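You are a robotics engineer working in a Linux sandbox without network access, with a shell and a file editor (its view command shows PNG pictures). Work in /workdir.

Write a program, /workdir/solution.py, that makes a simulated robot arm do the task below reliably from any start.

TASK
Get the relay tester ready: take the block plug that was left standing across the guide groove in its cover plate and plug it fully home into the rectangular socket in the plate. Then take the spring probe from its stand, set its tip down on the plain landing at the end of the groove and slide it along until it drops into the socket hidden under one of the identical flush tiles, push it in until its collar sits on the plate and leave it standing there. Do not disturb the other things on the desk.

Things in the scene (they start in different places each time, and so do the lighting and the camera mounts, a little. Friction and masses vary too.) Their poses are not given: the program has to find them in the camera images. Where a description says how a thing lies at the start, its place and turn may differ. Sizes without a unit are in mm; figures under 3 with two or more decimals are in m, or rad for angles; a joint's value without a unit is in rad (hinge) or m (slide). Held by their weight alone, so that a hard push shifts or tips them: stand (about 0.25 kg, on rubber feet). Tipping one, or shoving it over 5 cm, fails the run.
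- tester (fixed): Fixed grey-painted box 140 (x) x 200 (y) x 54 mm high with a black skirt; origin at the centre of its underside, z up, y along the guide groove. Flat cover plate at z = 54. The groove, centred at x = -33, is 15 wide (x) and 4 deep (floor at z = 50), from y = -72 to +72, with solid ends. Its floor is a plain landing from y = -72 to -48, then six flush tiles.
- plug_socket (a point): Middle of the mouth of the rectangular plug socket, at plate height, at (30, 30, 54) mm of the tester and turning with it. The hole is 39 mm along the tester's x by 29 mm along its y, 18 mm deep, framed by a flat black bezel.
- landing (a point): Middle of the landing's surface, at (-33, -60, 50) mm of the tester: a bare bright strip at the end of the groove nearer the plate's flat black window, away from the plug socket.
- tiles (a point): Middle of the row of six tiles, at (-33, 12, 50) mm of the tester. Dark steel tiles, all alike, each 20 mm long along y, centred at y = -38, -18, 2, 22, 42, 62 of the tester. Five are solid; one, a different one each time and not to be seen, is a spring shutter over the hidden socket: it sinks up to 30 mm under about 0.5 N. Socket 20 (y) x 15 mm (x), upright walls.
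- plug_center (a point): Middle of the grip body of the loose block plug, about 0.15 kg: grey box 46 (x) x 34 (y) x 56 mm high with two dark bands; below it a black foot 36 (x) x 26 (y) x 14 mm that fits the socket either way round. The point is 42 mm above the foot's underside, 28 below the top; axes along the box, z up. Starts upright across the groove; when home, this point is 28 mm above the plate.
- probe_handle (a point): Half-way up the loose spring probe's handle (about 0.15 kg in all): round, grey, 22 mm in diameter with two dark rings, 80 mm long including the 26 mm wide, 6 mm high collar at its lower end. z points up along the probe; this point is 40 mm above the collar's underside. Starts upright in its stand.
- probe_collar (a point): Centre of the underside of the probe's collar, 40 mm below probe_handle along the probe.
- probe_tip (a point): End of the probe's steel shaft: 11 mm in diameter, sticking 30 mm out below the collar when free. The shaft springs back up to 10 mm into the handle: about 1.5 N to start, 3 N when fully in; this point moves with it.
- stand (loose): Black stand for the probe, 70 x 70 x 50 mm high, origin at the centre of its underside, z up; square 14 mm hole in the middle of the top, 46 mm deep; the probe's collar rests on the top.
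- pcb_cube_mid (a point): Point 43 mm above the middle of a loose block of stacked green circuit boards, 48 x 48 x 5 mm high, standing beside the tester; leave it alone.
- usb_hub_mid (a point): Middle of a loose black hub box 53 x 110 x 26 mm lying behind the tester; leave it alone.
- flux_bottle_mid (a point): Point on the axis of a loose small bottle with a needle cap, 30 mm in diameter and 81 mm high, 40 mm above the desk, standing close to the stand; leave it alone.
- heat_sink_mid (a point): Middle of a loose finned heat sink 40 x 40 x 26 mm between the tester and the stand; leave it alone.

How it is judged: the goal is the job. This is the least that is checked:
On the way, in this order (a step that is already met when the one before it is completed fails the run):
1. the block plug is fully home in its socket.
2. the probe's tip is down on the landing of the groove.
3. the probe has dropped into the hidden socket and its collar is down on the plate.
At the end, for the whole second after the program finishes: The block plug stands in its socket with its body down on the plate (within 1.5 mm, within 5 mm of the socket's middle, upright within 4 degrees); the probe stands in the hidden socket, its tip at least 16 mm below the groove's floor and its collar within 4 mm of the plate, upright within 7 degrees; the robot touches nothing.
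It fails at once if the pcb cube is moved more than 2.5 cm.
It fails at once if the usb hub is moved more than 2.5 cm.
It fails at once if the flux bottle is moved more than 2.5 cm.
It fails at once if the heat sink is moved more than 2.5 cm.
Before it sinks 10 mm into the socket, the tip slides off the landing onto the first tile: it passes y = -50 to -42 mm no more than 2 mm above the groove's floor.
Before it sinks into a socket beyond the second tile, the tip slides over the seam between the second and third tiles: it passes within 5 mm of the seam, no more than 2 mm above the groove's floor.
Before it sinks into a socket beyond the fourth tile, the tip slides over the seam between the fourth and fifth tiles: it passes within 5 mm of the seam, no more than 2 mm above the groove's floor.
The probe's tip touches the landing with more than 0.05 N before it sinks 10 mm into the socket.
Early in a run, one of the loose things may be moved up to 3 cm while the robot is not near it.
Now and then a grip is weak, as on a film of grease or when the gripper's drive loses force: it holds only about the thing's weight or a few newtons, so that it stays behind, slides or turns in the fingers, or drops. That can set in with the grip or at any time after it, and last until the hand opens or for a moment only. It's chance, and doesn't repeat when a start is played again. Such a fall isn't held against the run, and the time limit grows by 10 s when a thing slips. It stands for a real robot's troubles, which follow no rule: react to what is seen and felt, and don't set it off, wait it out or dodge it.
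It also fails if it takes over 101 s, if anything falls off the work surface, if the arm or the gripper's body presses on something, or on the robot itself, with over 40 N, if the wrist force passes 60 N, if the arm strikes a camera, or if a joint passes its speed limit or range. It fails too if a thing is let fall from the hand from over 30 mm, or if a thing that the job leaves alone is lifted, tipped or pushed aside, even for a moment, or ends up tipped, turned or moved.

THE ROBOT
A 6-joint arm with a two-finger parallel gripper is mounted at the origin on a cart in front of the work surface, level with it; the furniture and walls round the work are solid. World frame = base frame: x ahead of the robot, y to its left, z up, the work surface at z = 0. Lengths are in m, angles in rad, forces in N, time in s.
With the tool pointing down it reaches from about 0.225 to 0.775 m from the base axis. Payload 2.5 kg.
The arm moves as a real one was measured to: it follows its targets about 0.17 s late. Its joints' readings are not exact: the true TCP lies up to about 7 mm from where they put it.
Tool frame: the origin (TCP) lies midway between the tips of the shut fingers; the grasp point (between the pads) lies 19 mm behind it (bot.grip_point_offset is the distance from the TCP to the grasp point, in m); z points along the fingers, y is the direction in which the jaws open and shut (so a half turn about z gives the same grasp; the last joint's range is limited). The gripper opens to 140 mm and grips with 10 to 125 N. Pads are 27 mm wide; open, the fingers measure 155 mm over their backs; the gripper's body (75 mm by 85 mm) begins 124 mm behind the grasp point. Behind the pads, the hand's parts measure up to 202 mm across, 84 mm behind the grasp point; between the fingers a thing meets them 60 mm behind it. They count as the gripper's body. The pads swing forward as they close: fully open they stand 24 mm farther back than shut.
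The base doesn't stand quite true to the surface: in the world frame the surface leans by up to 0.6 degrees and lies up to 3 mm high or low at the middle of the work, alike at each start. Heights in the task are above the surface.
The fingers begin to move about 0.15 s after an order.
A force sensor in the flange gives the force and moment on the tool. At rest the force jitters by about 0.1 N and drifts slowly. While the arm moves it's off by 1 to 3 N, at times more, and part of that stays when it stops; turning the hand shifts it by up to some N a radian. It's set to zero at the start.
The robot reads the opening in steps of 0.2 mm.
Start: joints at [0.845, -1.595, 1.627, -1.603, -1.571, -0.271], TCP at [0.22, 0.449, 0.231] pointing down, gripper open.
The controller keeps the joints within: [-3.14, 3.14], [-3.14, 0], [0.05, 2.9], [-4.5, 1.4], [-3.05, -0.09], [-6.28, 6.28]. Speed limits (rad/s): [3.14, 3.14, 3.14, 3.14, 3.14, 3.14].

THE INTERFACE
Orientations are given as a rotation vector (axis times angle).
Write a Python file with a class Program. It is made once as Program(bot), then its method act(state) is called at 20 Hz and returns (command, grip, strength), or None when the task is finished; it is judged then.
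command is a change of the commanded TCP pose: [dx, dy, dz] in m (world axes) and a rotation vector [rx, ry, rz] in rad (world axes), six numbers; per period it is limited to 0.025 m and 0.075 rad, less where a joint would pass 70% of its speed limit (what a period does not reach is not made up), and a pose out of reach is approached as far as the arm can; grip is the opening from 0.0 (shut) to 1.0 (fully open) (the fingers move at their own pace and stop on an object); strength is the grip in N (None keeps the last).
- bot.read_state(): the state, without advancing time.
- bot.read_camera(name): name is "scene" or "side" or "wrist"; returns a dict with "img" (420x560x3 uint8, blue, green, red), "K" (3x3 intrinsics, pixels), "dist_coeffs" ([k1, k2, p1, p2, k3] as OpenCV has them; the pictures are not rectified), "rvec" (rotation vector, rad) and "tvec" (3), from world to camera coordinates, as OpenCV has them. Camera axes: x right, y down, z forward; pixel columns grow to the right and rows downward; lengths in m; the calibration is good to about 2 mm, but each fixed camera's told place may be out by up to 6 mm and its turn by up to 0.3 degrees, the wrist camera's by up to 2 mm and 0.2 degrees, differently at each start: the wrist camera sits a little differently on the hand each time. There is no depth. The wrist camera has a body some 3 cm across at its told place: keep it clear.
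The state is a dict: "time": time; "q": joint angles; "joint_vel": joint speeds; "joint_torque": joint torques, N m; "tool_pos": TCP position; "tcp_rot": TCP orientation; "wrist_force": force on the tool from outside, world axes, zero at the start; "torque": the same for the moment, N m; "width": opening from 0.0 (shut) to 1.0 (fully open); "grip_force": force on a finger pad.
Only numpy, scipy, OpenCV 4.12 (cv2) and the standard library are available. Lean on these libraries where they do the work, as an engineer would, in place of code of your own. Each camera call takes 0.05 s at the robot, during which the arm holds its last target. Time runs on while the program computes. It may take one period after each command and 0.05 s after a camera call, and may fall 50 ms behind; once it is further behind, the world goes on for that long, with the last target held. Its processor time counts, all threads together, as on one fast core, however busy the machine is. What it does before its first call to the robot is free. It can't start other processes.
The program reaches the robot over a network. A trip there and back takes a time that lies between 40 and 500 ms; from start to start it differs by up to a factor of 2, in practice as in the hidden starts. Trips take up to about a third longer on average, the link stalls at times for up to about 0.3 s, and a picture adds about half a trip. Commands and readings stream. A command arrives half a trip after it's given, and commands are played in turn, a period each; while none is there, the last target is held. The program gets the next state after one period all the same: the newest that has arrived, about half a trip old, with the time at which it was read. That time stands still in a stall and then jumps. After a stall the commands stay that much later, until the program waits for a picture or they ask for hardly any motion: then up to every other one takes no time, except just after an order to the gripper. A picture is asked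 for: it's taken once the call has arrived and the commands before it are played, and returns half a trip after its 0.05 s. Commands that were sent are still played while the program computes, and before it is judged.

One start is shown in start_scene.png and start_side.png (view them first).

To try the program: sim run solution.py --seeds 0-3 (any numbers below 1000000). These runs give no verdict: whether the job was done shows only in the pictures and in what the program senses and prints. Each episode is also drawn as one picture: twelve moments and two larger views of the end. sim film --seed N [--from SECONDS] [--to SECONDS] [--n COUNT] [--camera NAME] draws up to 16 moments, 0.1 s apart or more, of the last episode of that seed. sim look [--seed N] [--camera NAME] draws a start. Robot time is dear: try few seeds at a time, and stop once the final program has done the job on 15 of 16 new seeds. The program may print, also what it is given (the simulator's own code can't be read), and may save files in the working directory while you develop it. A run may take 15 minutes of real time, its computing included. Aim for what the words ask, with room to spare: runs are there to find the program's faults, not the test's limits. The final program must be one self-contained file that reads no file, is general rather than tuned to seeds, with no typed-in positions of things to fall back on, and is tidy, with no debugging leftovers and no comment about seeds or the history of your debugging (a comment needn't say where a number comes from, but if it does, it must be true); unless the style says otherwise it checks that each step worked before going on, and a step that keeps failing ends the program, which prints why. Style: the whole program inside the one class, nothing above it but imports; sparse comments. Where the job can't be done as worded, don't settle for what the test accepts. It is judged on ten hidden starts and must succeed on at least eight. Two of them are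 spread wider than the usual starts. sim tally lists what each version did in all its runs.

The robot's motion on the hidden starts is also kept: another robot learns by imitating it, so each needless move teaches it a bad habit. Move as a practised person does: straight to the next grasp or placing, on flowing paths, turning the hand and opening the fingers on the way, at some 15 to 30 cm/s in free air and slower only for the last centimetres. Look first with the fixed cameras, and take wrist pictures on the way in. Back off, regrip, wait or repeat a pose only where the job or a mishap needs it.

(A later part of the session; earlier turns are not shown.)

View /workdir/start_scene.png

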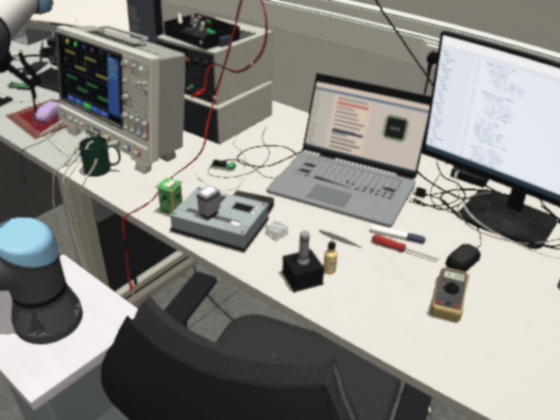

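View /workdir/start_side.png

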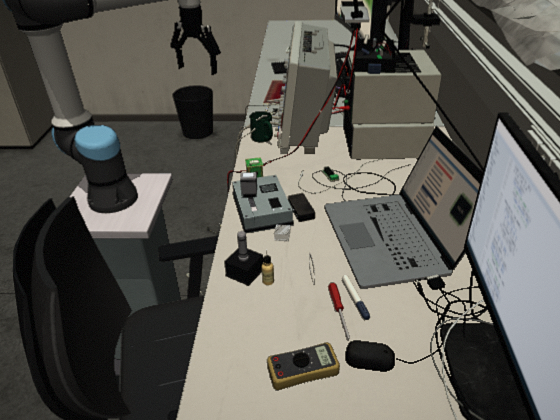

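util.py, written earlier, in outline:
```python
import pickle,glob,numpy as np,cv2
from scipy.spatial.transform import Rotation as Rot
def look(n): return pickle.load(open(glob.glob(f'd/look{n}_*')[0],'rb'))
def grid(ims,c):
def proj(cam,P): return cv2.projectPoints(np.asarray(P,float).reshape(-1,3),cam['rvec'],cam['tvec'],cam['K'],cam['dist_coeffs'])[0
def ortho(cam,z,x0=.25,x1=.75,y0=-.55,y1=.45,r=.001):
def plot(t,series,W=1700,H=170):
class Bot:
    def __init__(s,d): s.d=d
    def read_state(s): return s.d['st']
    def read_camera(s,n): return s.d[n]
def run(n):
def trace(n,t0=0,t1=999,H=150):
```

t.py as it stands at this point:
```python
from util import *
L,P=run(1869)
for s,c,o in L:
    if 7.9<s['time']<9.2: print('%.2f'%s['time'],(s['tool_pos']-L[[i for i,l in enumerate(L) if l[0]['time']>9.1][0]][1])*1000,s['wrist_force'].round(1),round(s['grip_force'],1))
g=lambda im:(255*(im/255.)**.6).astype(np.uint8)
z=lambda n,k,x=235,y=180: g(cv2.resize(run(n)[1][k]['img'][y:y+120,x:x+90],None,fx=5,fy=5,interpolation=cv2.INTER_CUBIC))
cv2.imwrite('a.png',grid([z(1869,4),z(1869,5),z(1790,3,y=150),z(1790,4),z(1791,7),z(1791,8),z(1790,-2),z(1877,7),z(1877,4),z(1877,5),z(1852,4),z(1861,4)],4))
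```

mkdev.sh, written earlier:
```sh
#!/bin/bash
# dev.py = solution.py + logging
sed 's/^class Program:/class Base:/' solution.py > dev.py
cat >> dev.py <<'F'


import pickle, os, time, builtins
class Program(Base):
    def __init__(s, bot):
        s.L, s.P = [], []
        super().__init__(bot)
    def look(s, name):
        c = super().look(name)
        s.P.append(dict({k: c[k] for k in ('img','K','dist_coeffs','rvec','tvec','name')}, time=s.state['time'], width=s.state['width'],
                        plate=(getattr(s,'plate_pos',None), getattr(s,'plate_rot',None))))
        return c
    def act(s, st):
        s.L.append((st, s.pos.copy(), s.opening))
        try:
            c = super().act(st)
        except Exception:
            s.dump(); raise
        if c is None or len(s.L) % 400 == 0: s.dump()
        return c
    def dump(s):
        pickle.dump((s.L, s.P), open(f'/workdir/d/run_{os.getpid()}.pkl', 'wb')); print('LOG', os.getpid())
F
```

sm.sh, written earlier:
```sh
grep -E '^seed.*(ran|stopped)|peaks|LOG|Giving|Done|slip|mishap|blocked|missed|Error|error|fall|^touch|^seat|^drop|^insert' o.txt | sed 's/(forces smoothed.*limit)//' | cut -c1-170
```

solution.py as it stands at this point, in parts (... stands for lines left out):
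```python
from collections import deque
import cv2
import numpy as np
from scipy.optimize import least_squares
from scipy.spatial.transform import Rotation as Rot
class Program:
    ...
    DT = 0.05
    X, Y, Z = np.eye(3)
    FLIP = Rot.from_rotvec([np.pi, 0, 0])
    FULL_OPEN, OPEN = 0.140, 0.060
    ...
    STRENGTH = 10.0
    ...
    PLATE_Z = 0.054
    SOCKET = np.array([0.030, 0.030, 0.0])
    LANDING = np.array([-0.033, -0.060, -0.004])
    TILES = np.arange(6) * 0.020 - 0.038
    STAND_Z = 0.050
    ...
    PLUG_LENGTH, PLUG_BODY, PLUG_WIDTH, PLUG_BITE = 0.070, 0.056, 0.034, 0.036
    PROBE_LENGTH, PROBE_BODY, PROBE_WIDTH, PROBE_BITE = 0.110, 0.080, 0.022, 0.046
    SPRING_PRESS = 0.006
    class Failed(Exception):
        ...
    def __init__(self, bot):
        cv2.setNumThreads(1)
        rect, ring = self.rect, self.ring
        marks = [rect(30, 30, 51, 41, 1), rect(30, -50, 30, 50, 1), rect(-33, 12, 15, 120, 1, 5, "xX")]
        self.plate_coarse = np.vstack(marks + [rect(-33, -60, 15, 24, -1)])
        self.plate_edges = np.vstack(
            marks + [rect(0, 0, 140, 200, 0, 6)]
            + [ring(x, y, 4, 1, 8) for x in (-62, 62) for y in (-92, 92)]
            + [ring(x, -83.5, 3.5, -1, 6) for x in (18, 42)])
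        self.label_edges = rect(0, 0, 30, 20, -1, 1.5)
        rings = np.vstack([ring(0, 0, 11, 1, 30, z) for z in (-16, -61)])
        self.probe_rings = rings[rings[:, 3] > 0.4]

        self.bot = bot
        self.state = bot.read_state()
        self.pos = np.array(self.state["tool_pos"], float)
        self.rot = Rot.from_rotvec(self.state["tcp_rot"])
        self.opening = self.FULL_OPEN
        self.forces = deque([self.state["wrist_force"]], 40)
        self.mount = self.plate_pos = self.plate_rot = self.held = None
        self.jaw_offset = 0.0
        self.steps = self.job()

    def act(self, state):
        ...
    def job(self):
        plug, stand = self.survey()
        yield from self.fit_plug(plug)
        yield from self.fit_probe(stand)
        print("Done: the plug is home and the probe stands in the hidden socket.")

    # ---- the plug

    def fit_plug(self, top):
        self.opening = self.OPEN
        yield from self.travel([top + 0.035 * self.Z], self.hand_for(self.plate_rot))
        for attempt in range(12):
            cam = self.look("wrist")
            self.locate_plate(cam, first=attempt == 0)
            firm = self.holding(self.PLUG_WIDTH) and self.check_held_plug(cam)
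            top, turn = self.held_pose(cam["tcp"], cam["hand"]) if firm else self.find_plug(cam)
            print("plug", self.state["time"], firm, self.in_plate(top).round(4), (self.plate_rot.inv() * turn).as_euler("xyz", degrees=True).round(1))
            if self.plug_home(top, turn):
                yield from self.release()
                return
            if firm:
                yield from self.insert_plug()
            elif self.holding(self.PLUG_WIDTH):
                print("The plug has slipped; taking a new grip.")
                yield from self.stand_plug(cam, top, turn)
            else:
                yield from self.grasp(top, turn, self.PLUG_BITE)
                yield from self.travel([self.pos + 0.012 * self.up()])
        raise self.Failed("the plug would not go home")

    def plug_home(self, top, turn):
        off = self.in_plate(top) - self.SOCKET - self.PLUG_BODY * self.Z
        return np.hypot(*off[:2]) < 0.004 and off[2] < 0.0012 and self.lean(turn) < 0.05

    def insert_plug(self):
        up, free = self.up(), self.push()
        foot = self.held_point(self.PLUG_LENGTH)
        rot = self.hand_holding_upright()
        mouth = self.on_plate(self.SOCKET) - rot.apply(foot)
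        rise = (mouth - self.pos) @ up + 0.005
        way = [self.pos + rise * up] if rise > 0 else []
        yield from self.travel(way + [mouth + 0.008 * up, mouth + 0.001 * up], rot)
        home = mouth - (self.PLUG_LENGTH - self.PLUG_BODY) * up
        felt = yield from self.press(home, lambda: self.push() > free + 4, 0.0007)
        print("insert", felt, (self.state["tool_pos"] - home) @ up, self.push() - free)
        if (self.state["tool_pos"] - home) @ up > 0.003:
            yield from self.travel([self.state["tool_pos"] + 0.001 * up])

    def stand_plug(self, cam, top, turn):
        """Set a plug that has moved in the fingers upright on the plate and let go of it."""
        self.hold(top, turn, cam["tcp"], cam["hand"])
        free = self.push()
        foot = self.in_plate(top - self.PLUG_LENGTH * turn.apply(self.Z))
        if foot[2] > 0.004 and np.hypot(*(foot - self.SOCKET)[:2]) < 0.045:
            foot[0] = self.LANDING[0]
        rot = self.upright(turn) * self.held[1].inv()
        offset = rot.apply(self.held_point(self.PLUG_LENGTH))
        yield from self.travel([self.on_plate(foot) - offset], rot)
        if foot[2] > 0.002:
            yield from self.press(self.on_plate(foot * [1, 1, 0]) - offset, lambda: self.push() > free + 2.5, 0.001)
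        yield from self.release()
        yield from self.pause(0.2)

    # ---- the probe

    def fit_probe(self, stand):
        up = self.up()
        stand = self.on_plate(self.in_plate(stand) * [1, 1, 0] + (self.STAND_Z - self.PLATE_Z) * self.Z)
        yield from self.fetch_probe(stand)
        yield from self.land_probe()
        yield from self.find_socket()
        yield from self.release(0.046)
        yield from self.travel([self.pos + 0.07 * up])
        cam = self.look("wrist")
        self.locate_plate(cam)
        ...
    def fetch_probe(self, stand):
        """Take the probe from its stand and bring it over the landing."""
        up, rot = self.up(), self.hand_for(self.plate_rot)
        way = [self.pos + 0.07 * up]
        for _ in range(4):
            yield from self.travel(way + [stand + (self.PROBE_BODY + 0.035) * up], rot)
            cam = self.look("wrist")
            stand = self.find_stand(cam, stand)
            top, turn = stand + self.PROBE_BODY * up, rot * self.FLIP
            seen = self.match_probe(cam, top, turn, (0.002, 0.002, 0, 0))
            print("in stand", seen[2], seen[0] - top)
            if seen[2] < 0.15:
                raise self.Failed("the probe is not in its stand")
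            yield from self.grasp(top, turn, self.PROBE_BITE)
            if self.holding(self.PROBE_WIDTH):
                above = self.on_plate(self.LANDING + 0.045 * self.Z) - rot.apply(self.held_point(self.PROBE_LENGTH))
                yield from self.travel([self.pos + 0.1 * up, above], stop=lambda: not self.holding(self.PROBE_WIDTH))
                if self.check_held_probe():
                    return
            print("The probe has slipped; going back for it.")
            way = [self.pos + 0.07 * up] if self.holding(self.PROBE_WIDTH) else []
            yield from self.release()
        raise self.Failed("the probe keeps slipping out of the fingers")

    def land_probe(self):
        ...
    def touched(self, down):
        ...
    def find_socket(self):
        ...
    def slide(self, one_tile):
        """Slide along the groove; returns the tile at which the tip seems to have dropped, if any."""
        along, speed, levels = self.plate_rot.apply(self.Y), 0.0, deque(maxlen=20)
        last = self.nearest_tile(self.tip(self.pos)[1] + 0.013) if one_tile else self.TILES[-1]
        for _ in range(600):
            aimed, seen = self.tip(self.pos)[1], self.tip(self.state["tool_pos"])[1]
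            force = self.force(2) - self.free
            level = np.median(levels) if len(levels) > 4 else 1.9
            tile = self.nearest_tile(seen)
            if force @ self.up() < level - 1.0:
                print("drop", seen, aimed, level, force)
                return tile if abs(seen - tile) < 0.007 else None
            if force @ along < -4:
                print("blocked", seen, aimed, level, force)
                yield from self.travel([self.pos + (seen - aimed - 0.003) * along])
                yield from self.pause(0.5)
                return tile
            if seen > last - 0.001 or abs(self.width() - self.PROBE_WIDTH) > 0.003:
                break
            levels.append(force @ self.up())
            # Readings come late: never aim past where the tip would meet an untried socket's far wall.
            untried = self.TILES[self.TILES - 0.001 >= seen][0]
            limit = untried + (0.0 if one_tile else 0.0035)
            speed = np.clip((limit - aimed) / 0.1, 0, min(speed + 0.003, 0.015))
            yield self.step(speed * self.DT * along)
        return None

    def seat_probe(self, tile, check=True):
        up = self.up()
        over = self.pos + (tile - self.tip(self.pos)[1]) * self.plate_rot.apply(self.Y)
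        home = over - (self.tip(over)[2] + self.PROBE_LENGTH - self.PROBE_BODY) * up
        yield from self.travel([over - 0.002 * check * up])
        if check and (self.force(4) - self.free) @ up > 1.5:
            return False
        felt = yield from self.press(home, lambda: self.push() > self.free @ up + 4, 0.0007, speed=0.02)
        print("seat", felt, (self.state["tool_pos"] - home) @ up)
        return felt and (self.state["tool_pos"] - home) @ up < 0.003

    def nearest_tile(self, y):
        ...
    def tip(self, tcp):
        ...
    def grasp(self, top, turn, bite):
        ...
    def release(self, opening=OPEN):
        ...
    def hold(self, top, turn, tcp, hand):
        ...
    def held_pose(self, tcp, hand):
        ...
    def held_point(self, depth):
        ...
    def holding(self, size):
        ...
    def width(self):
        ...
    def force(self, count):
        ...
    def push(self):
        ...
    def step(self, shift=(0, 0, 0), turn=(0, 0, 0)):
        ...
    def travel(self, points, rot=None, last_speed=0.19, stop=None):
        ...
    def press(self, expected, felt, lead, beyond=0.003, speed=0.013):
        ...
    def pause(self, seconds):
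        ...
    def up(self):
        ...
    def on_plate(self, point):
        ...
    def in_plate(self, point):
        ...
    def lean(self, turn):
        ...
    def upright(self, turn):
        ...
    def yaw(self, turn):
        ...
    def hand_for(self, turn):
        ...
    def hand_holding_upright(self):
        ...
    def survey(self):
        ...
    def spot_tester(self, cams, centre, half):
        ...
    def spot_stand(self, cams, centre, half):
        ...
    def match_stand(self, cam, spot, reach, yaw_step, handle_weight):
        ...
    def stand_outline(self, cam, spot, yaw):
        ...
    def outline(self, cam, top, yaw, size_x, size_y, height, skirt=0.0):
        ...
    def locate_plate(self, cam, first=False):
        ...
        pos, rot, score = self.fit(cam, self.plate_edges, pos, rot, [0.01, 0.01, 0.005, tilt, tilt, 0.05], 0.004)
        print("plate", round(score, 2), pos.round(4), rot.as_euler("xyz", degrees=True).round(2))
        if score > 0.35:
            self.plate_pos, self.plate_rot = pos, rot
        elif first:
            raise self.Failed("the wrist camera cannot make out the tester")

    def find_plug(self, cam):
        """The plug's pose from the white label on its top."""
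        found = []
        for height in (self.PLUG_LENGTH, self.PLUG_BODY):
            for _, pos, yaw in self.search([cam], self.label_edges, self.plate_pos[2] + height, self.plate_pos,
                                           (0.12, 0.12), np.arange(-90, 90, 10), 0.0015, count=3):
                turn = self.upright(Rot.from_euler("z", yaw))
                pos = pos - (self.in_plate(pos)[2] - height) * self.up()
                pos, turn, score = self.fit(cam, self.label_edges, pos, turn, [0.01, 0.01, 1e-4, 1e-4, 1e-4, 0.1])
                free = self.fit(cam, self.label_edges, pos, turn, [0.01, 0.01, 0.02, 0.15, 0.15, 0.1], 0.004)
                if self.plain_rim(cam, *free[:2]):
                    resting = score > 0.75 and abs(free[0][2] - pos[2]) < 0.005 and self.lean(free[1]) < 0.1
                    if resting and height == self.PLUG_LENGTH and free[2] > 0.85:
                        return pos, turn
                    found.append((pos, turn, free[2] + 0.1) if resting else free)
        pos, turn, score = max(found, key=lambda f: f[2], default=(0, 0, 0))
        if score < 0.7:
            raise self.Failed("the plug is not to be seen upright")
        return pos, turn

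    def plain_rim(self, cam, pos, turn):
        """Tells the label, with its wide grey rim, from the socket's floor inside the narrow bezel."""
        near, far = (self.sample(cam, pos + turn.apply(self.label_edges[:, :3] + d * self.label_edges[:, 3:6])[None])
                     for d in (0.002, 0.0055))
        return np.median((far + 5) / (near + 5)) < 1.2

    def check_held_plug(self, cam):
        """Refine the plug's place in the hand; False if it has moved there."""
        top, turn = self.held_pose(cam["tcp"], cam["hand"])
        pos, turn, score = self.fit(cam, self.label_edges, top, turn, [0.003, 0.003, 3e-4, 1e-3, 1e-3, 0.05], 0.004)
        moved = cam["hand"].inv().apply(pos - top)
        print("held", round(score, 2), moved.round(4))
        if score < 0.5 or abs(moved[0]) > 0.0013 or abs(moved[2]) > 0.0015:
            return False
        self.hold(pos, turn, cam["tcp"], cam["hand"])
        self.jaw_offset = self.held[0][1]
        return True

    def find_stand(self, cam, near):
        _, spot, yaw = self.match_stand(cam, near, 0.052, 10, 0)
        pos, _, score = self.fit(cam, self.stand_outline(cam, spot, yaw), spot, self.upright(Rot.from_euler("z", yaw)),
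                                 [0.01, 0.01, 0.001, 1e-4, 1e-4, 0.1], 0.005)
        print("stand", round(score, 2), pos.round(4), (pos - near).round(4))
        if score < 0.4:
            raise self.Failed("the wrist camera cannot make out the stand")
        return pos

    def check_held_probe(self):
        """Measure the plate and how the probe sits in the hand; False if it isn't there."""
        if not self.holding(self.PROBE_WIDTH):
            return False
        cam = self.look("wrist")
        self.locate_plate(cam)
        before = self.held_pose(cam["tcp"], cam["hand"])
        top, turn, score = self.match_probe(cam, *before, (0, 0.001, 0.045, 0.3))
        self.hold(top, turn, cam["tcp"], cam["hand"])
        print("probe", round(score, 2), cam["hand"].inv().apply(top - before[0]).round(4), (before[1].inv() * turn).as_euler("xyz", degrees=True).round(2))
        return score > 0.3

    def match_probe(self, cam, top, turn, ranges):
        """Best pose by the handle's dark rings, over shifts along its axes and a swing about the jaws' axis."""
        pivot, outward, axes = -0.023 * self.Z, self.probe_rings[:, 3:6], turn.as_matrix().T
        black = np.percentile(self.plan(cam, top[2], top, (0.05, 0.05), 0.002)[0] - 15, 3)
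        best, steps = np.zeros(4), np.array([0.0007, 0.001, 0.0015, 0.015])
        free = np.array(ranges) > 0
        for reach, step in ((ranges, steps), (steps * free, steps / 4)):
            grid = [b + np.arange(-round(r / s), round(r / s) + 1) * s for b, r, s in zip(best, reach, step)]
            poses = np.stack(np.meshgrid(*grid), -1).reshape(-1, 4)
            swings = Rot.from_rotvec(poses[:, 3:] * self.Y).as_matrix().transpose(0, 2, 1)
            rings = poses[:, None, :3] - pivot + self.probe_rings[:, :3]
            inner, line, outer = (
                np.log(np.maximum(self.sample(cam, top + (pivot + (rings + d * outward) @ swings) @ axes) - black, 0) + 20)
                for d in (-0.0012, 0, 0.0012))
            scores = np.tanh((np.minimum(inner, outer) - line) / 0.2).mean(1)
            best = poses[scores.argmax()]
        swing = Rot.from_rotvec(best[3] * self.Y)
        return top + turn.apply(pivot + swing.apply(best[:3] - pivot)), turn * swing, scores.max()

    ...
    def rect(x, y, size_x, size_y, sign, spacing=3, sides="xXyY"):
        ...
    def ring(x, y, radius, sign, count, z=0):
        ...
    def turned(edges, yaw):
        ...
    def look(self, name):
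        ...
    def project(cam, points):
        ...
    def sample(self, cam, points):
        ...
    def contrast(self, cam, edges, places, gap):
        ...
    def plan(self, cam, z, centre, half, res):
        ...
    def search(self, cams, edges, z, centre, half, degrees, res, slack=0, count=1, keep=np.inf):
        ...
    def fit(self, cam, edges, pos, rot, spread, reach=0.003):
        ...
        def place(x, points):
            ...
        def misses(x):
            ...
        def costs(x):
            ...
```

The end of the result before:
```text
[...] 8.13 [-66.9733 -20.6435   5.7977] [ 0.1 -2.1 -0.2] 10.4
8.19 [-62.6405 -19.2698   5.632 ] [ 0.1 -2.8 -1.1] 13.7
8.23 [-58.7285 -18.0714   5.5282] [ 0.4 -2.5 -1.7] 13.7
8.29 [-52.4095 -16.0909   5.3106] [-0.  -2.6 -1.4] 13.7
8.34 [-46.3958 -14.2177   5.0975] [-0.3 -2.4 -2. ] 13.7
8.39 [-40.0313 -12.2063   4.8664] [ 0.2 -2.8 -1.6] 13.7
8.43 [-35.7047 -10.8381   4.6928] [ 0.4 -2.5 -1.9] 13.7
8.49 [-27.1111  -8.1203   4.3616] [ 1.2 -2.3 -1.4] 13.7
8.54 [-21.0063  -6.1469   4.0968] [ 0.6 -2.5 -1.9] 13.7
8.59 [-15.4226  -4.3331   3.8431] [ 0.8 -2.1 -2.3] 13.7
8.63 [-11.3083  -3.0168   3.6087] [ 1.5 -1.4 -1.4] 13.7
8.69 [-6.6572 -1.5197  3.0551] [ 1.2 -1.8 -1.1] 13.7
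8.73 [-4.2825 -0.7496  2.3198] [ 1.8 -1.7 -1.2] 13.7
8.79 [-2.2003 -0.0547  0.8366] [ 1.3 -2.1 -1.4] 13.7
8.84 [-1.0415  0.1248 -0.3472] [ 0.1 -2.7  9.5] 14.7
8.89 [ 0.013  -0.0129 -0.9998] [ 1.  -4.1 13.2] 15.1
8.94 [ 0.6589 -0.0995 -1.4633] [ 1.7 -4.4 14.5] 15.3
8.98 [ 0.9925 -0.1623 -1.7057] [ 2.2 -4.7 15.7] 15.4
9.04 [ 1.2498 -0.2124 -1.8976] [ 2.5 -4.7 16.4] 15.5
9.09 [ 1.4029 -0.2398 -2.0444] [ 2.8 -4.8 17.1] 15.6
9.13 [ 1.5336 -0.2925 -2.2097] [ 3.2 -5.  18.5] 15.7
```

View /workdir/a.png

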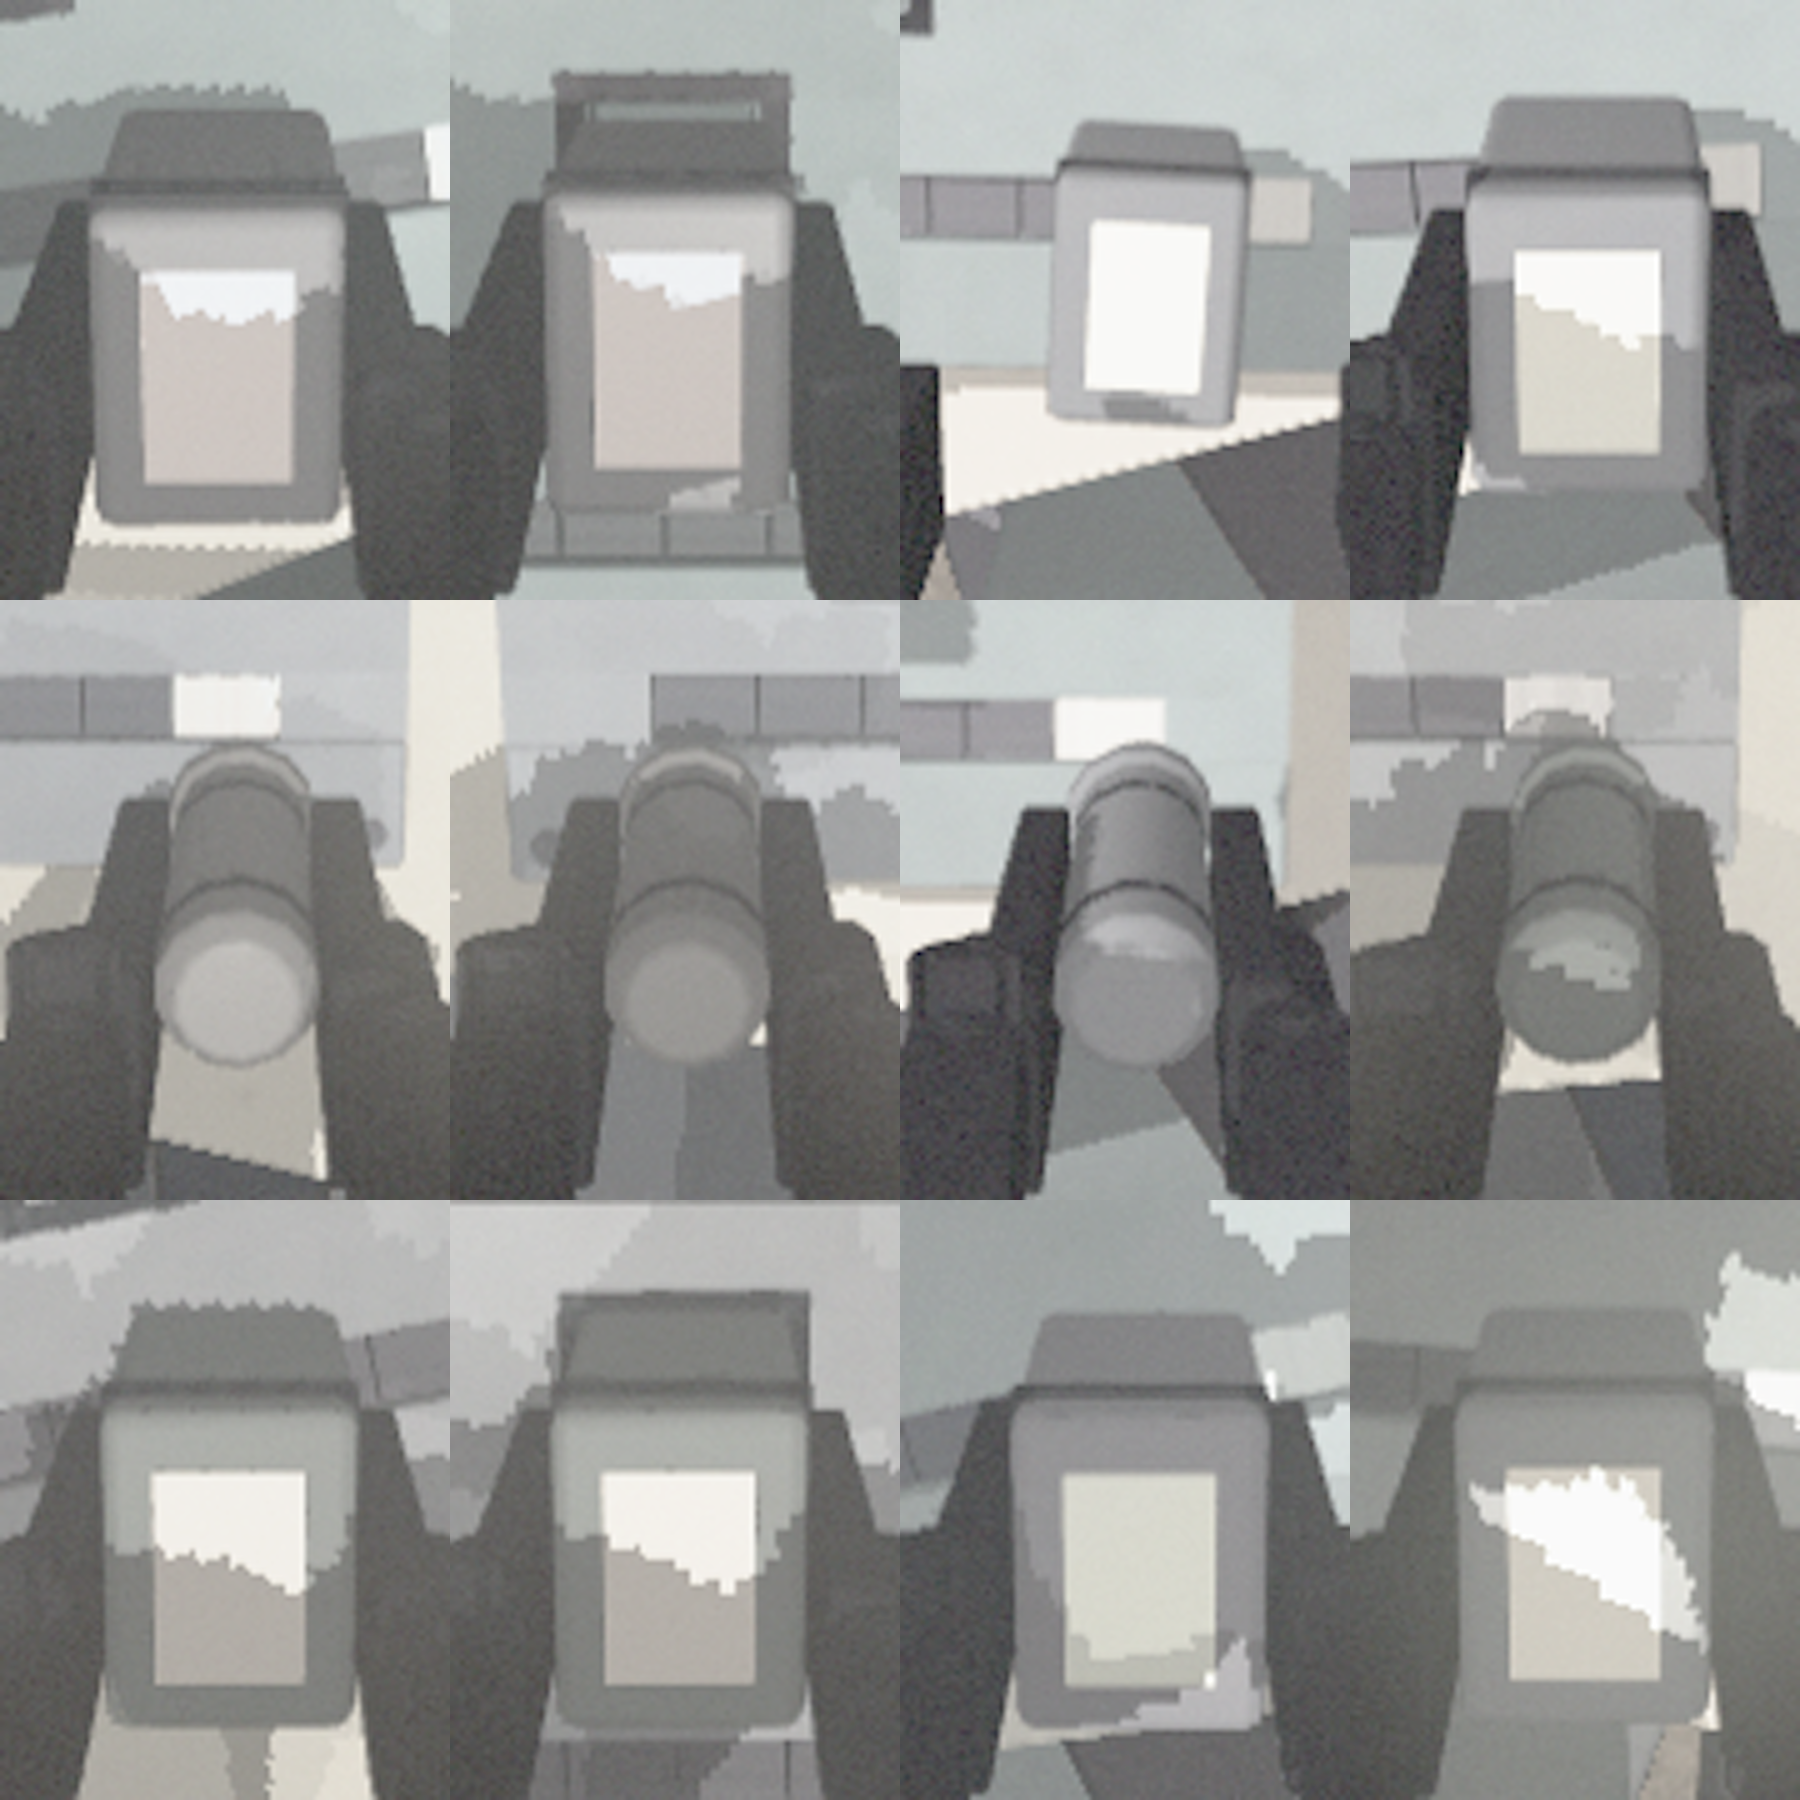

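```bash
cd /workdir; cat > ed.py <<'E'
s=open('solution.py').read()
def rep(a,b):
    global s
    assert s.count(a)==1,(s.count(a),a); s=s.replace(a,b)
def body(start,end,new):
    global s
    a=s.index(start); b=s.index(end,a); s=s[:a]+new+s[b:]
def save(): open('solution.py','w').write(s)
E
python3 - <<'E'
from ed import *
body('    def fit_plug','    # ---- the probe','''    def fit_plug(self, top):
        self.opening = self.OPEN
        yield from self.travel([top + 0.035 * self.Z], self.hand_for(self.plate_rot))
        pushes = 0
        for attempt in range(16):
            cam = self.look("wrist")
            self.locate_plate(cam, first=attempt == 0)
            holding = self.holding(self.PLUG_WIDTH)
            firm = holding and self.check_held_plug(cam)
            top, turn = self.held_pose(cam["tcp"], cam["hand"]) if holding else self.find_plug(cam)
            foot = self.in_plate(top - self.PLUG_LENGTH * turn.apply(self.Z))
            print("plug", self.state["time"], firm, foot.round(4), (self.plate_rot.inv() * turn).as_euler("xyz", degrees=True).round(1))
            entered = np.hypot(*(foot - self.SOCKET)[:2]) < 0.005 and foot[2] < -0.006 and self.lean(turn) < 0.1
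            if entered and foot[2] < self.PLUG_BODY - self.PLUG_LENGTH + 0.0015 and firm == holding:
                yield from self.release()
                return
            if not holding:
                yield from self.grasp(top, turn, self.PLUG_BITE)
                yield from self.travel([self.pos + (0.012 - min(foot[2], 0)) * self.up()])
                pushes = 0
            elif firm and pushes < 2:
                yield from self.insert_plug()
                pushes += 1
            else:
                print("The plug has slipped or jammed; taking a new grip.")
                if not entered:
                    yield from self.stand_plug(foot, turn)
                yield from self.release()
                yield from self.pause(0.3)
        raise self.Failed("the plug would not go home")

    def insert_plug(self):
        up, free, rot = self.up(), self.push(), self.hand_holding_upright()
        mouth = self.on_plate(self.SOCKET) - rot.apply(self.held_point(self.PLUG_LENGTH))
        rise = (mouth - self.pos) @ up + 0.004
        way = [self.pos + rise * up] if rise > 0 else [mouth + 0.012 * up]
        yield from self.travel(way + [mouth + 0.003 * up], rot)
        if rise > 0:
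            yield from self.pause(0.4)
            free = min(free, self.push())
        home = mouth - (self.PLUG_LENGTH - self.PLUG_BODY) * up
        felt = yield from self.press(home, lambda: self.push() > free + 4, 0.0007, speed=0.016)
        print("insert", felt, (self.state["tool_pos"] - home) @ up, self.push() - free)
        if (self.state["tool_pos"] - home) @ up > 0.002:
            yield from self.travel([self.state["tool_pos"] + 0.0005 * up])

    def stand_plug(self, foot, turn):
        """Set the plug upright on solid plate; let go on the socket's rim it would topple."""
        up, spot = self.up(), foot * [1, 1, 0]
        by_socket = np.all(abs(foot - self.SOCKET)[:2] < (0.045, 0.035))
        if foot[2] < 0.002 and not by_socket and self.lean(turn) < 0.2:
            return
        if by_socket:
            spot[0] = self.LANDING[0]
        rot = self.upright(turn) * self.held[1].inv()
        down = self.on_plate(spot) - rot.apply(self.held_point(self.PLUG_LENGTH))
        way = [self.pos + max(0.008 - foot[2], 0) * up, down + 0.008 * up] if by_socket else [down + 0.004 * up]
        yield from self.travel(way, rot)
        yield from self.pause(0.3)
        yield from self.press(down, lambda: self.touched(down + 0.01 * up), 0.002, 0.006, 0.008)

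''')
body('    def find_plug','    def plain_rim','''    def find_plug(self, cam):
        """The loose plug's pose, from the white label on its top."""
        found = []
        for height in (self.PLUG_LENGTH, self.PLUG_BODY):
            for _, pos, yaw in self.search([cam], self.label_edges, self.plate_pos[2] + height, self.plate_pos,
                                           (0.12, 0.12), np.arange(-90, 90, 10), 0.0015, count=3):
                pos = pos - (self.in_plate(pos)[2] - height) * self.up()
                pos, turn, score = self.fit(cam, self.label_edges, pos, self.upright(Rot.from_euler("z", yaw)),
                                            [0.01, 0.01, 1e-4, 1e-4, 1e-4, 0.1])
                off = np.hypot(*(self.in_plate(pos) - self.SOCKET)[:2])
                if not self.plain_rim(cam, pos, turn):
                    continue
                if height == self.PLUG_LENGTH and off > 0.02 and score > 0.8:
                    return pos, turn
                # Upright, it either stands clear of the socket or is down in it.
                if (off > 0.012) if height == self.PLUG_LENGTH else (off < 0.004):
                    found.append((pos, turn, score + 0.3 * (score > 0.5)))
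                pos, turn, score = self.fit(cam, self.label_edges, pos, turn, [0.01, 0.01, 0.006, 0.15, 0.15, 0.1], 0.004)
                if 0.052 < self.in_plate(pos)[2] < 0.08 and score > 0.85:
                    found.append((pos, turn, score))
        pos, turn, score = max(found, key=lambda f: f[2], default=(0, 0, 0))
        if score < 0.8:
            raise self.Failed("the plug is not to be seen standing on the tester")
        return pos, turn

''')
body('    def check_held_plug','    def find_stand','''    def check_held_plug(self, cam):
        """Measure how the plug sits in the hand; False if it has moved there."""
        top, turn = self.held_pose(cam["tcp"], cam["hand"])
        pos, rot, score = self.fit(cam, self.label_edges, top, turn, [0.003, 0.003, 3e-4, 1e-3, 1e-3, 0.05], 0.004)
        moved = cam["hand"].inv().apply(pos - top)
        print("held", round(score, 2), moved.round(4))
        if score > 0.7 and abs(moved[0]) < 0.0012:
            self.hold(pos, rot, cam["tcp"], cam["hand"])
            self.jaw_offset = self.held[0][1]
            return True
        # It can only have slid along the pads or swung about their middle.
        arm = self.PLUG_BITE / 2 * self.Z
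        edges = self.label_edges + np.r_[arm, 0, 0, 0, 0]
        pos, rot, best = max((self.fit(cam, edges, top - turn.apply(arm + slid * self.Z), turn,
                                       [5e-4, 0.003, 0.01, 1e-3, 0.05, 0.01], 0.004)
                              for slid in np.arange(-0.012, 0.031, 0.006)), key=lambda f: f[2])
        pos = pos + rot.apply(arm)
        print("slid", round(best, 2), cam["hand"].inv().apply(pos - top).round(4), np.degrees(self.lean(rot)))
        if best < 0.6 or np.linalg.norm((pos - top) @ cam["hand"].as_matrix()[:, ::2]) < 0.002:
            return True
        self.hold(pos, rot, cam["tcp"], cam["hand"])
        return False

''')
body('    def check_held_probe','    def match_probe','''    def check_held_probe(self):
        """Measure the plate and how the probe sits in the hand; False if it is gone."""
        if not self.holding(self.PROBE_WIDTH):
            return False
        cam = self.look("wrist")
        self.locate_plate(cam)
        before = self.held_pose(cam["tcp"], cam["hand"])
        near = self.match_probe(cam, *before, (0, 0.002, 0.0015, 0.015))
        far = self.match_probe(cam, *before, (0, 0.002, 0.045, 0.3))
        top, turn, score = near if near[2] > 0.75 * far[2] else far
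        if score > 0.25:
            self.hold(top, turn, cam["tcp"], cam["hand"])
        print("probe", round(near[2], 2), round(far[2], 2), cam["hand"].inv().apply(top - before[0]).round(4), (before[1].inv() * turn).as_euler("xyz", degrees=True).round(2))
        return self.holding(self.PROBE_WIDTH)

''')
rep("            best = poses[scores.argmax()]\n","            scores -= np.minimum(abs(poses[:, 3]), 0.12)\n            best = poses[scores.argmax()]\n")
rep('''            way = [self.pos + 0.07 * up] if self.holding(self.PROBE_WIDTH) else []
            yield from self.release()
''','''            self.opening, self.held = self.OPEN, None
            way = [self.pos + max(0, (top - self.pos) @ up + 0.02) * up]
''')
rep('''            level = np.median(levels) if len(levels) > 4 else 1.9
''','''            self.level = np.median(levels) if len(levels) > 4 else 1.9
''')
rep("if force @ self.up() < level - 1.0:","if force @ self.up() < self.level - 1.0 and seen > self.TILES[0] - 0.009:")
import ed; ed.s=ed.s.replace("aimed, level, force","aimed, self.level, force")
rep("@ up > 1.5:","@ up > self.level - 0.8:")
rep("self.mount = self.plate_pos = self.plate_rot = self.held = None","self.mount = self.plate_pos = self.plate_rot = self.held = self.free = self.level = None")
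save()
E
cat > t.py <<'E'
from util import *; import time
def setheld(S,L,C,k0,which,top):
    idx=[i for i in range(1,len(L)) if L[i][2]==0 and L[i-1][2]>0 and L[i][0]['time']>C[k0]['time']][0]
    rot=Rot.from_rotvec(L[idx+8][0]['tcp_rot']); S.hold(top,rot*S.FLIP,L[idx][1],rot)
for n,ks in ((1481,(4,5)),(1869,(4,5)),(1790,(4,)),(1861,(4,5))):
    print('==',n); S,L,C=load(n);S.plate_pos,S.plate_rot=C[3]['plate'];S.locate_plate(C[3],True); t=time.time(); top,turn=S.find_plug(C[3]); print(S.in_plate(top),time.time()-t)
    setheld(S,L,C,3,0,top)
    for k in ks:
        t=time.time(); r=S.check_held_plug(C[k]); p,q=S.held_pose(C[k]['tcp'],C[k]['hand']); print(r,'foot',S.in_plate(p-q.apply([0,0,.07])),time.time()-t)
for n,k in ((1869,6),(1869,7),(1481,6),(1482,6),(1393,5),(1394,5),(1790,5)):
    S,L,C=load(n);S.plate_pos,S.plate_rot=C[k]['plate']; t=time.time()
    try: p,r=S.find_plug(C[k]); print(n,k,S.in_plate(p),S.lean(r),time.time()-t)
    except S.Failed as e: print(n,k,e)
for n in (1791,1654,1656,1657,1794,1852,1861,1877):
    S,L,C=load(n); S.plate_pos,S.plate_rot=C[6]['plate']
    st=S.on_plate(S.in_plate(C[6]['tcp'])*[1,1,0]-.004*S.Z); top=S.find_stand(C[6],st)+.08*S.up(); setheld(S,L,C,6,1,top)
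    h=S.held; S.state=dict(S.state,width=.022/.14); S.bot.d['wrist']=C[7]; S.check_held_probe()
    for dz in (.005,.02): S.held=(h[0]-[0,0,dz],h[1]); S.check_held_probe()
E
python3 t.py | grep -v '^plate\|^stand'
```

```text
== 1481
[-0.0334  0.0494  0.07  ] 0.06046009063720703
held 0.48 [-0.0001  0.0027  0.    ]
slid 1.0 [0.0004 0.0022 0.0088] 2.859606589559561
False foot [-0.0364  0.0477 -0.0013] 0.12423038482666016
held 0.81 [-0.0038 -0.0001 -0.0001]
slid 0.98 [-0.0017 -0.     -0.0042] 2.8906266440407014
False foot [ 0.0389  0.0301 -0.0003] 0.12540936470031738
== 1869
[-0.0336 -0.0113  0.07  ] 0.07510781288146973
held 1.0 [-0.0002 -0.0003 -0.    ]
True foot [-0.034  -0.0109  0.0072] 0.01327061653137207
held 0.69 [ 0.0024 -0.0003 -0.    ]
slid 0.98 [ 0.0007 -0.0001  0.004 ] 4.111419403912145
False foot [ 0.0262  0.0288 -0.0002] 0.13046669960021973
== 1790
[-0.0332 -0.0371  0.07  ] 0.06320667266845703
held 0.68 [0.0019 0.0024 0.0002]
slid 1.0 [0.0003 0.0023 0.0043] 1.0494067251788222
False foot [-0.0342 -0.04    0.0029] 0.13127517700195312
== 1861
[-0.0333 -0.018   0.07  ] 0.0761115550994873
held 0.98 [0.0002 0.0019 0.    ]
True foot [-0.0331 -0.0198  0.0071] 0.014123916625976562
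held 1.0 [-0.  0.  0.]
True foot [ 0.0301  0.03   -0.0139] 0.011211872100830078
1869 6 the plug is not to be seen standing on the tester
1869 7 the plug is not to be seen standing on the tester
1481 6 the plug is not to be seen standing on the tester
1482 6 [0.032  0.0296 0.056 ] 0.0010712090169759964 0.2614438533782959
1393 5 [0.032 0.03  0.056] 0.0013832919430286387 0.2752220630645752
1394 5 [0.0319 0.0295 0.056 ] 0.0013171517910701362 0.2957329750061035
1790 5 [-0.0333 -0.0411  0.07  ] 0.0006542312468436325 0.0657813549041748
probe 0.61 0.61 [-0.     -0.0003  0.0007] [0. 0. 0.]
probe -0.19 0.61 [ 0.     -0.0002  0.0056] [0. 0. 0.]
probe -0.16 0.59 [ 0.     -0.0002  0.0206] [0. 0. 0.]
probe 0.82 0.82 [0. 0. 0.] [0. 0. 0.]
probe -0.14 0.81 [ 0.     -0.      0.0049] [0. 0. 0.]
probe -0.09 0.81 [0.     0.     0.0199] [0. 0. 0.]
probe 0.72 0.72 [0. 0. 0.] [0. 0. 0.]
probe -0.18 0.72 [-0.     -0.      0.0049] [0. 0. 0.]
probe -0.14 0.72 [-0.     -0.      0.0199] [0. 0. 0.]
probe 0.74 0.74 [0.     0.0003 0.0004] [0. 0. 0.]
probe -0.21 0.74 [-0.      0.0003  0.0056] [0. 0. 0.]
probe -0.12 0.74 [-0.      0.0003  0.0206] [0. 0. 0.]
probe 0.78 0.78 [-0.     -0.0002  0.0004] [0. 0. 0.]
probe 0.16 0.79 [ 0.     -0.0002  0.0053] [0. 0. 0.]
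probe -0.15 0.79 [ 0.     -0.0002  0.0203] [0. 0. 0.]
probe 0.76 0.76 [-0.     -0.     -0.0011] [0. 0. 0.]
probe 0.64 0.75 [-0.0001  0.      0.003 ] [-0.   -0.21  0.  ]
probe -0.13 0.75 [ 0.     -0.      0.0187] [0. 0. 0.]
probe 0.66 0.66 [0.     0.     0.0004] [0. 0. 0.]
probe -0.18 0.66 [0.     0.     0.0056] [0. 0. 0.]
probe -0.23 0.65 [-0.      0.      0.0206] [0. 0. 0.]
probe 0.62 0.62 [-0.      0.      0.0011] [0. 0. 0.]
probe -0.18 0.61 [-0.     -0.      0.0064] [0. 0. 0.]
probe -0.13 0.59 [-0.      0.      0.0214] [0. 0. 0.]
```

```bash
cd /workdir; ./mkdev.sh; sed -i 's/|^touch|^seat|^drop|^insert/|Trace|File/' sm.sh; sim run dev.py --seeds 17-24 > o.txt; cp o.txt o17.txt; bash sm.sh; grep -hE '^ +(touch|seat|drop|insert|probe|held) ' o.txt | sort | cut -c1-120
```

```text
seed 17: ran (29.56 s, 0.83 s of it while the program computed)
  peaks : {'wrist_N': 15.77, 'joint_speed': 0.24}
    LOG 2057
    Done: the plug is home and the probe stands in the hidden socket.
seed 18: ran (27.26 s, 0.81 s of it while the program computed)
  peaks : {'wrist_N': 15.04, 'joint_speed': 0.25}
    LOG 2059
    Done: the plug is home and the probe stands in the hidden socket.
seed 19: ran (34.09 s, 0.86 s of it while the program computed)
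  peaks : {'wrist_N': 15.48, 'joint_speed': 0.22}
    LOG 2062
    Done: the plug is home and the probe stands in the hidden socket.
seed 20: ran (33.14 s, 0.82 s of it while the program computed)
  peaks : {'wrist_N': 18.24, 'joint_speed': 0.26}
    LOG 2060
    Done: the plug is home and the probe stands in the hidden socket.
seed 21: ran (38.73 s, 1.05 s of it while the program computed)
  peaks : {'wrist_N': 16.33, 'joint_speed': 0.36}
    LOG 2090
    Done: the plug is home and the probe stands in the hidden socket.
seed 22: ran (32.4 s, 0.84 s of it while the program computed)
  peaks : {'wrist_N': 14.39, 'joint_speed': 0.24}
    LOG 2093
    Done: the plug is home and the probe stands in the hidden socket.
seed 23: ran (30.48 s, 0.81 s of it while the program computed)
  peaks : {'wrist_N': 14.18, 'joint_speed': 0.21}
    LOG 2106
    Done: the plug is home and the probe stands in the hidden socket.
seed 24: ran (37.95 s, 0.85 s of it while the program computed)
  peaks : {'wrist_N': 16.95, 'joint_speed': 0.24}
    LOG 2114
    Done: the plug is home and the probe stands in the hidden socket.
    drop -0.0018778550370460699 0.0043540039062499175 2.25108711766178 [-0.0696008   1.28738478  0.8837024 ]
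    drop -0.002224720311127801 0.003113281249999912 2.8380158414351664 [0.48919991 1.0416611  1.05192227]
    drop -0.022471305572115144 -0.016968749999999824 2.3417307471626763 [-0.00327664  0.1096736   0.529664  ]
    drop 0.01777429396350641 0.023695373535156286 2.517311682872031 [-0.01359528  0.20794295  1.33773071]
    drop 0.018160083332441502 0.02435743713378903 2.4093001981435576 [ 0.06546858 -0.48420602  0.97837656]
    drop 0.03716303162217676 0.043607173204422 2.301260039362096 [0.38576227 0.7347967  0.88113241]
    drop 0.03759360989893469 0.0430940551757813 2.3630595910856793 [0.06866017 0.72343043 0.28128279]
    drop 0.05796331989665703 0.06490298496073228 2.2687085154403377 [-0.56151465  0.49715451  0.5115521 ]
    held 0.82 [0.0003 0.0018 0.    ]
    held 0.85 [ 0. -0.  0.]
    held 0.85 [-0.0006  0.0017 -0.0001]
    held 0.97 [ 0.      0.     -0.0001]
    held 0.98 [-0.     -0.     -0.0001]
    held 0.98 [-0.0009  0.0005 -0.0001]
    held 1.0 [ 0.      0.     -0.0001]
    held 1.0 [ 0.     -0.0001 -0.0001]
    held 1.0 [ 0.0001  0.     -0.    ]
    held 1.0 [ 0.0001  0.     -0.0001]
    held 1.0 [ 0.0002 -0.0001  0.    ]
    held 1.0 [ 0.0004  0.0016 -0.0001]
    held 1.0 [ 0.0006  0.0019 -0.0001]
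    held 1.0 [-0.  0. -0.]
    held 1.0 [-0.0004  0.0018 -0.0001]
    held 1.0 [0.0003 0.0012 0.    ]
    insert True -0.00011704941118373594 4.238152918620401
    insert True -0.0005633341341697551 4.590337427104681
    insert True -0.0009234656298032159 5.065528971924322
    insert True -0.0014725394076721206 4.1721554244434635
    insert True 0.00018640653118299255 7.329975692944911
    insert True 0.0002462560086523156 9.458548015063844
    insert True 0.00025730005968060233 5.3566662421057565
    insert True 0.00040786097751224326 5.990322212255026
    probe 0.71 0.71 [-0.0001  0.0002 -0.0007] [-0.   -0.21 -0.  ]
    probe 0.74 0.74 [0.     0.     0.0008] [0. 0. 0.]
    probe 0.75 0.75 [-0.     -0.     -0.0007] [0. 0. 0.]
    probe 0.76 0.76 [-0.     -0.      0.0007] [0. 0. 0.]
    probe 0.77 0.77 [ 0.0001 -0.0003  0.0011] [0.   0.21 0.  ]
    probe 0.77 0.77 [-0.     -0.0002  0.0011] [0. 0. 0.]
    probe 0.77 0.77 [-0.     -0.0002 -0.0011] [0. 0. 0.]
    probe 0.8 0.8 [-0.     -0.0002 -0.0011] [0. 0. 0.]
    seat True 0.00012335127479869143
    seat True 0.00018397449629819847
    seat True 0.00019666091860235562
    seat True 0.00023399375947906158
    seat True 0.00033023661915925596
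    seat True 0.0004121551467817593
    seat True 2.9072392901888283e-05
    seat True 8.547276335577983e-05
    touch True -0.0008253852341520619
    touch True -0.001239538756163359
    touch True -0.0017395786282312239
    touch True 0.0002957013468426681
    touch True 0.001438118645061937
    touch True 0.0017826933200792766
    touch True 0.0018708427452374774
    touch True 0.0025228839460766247
```

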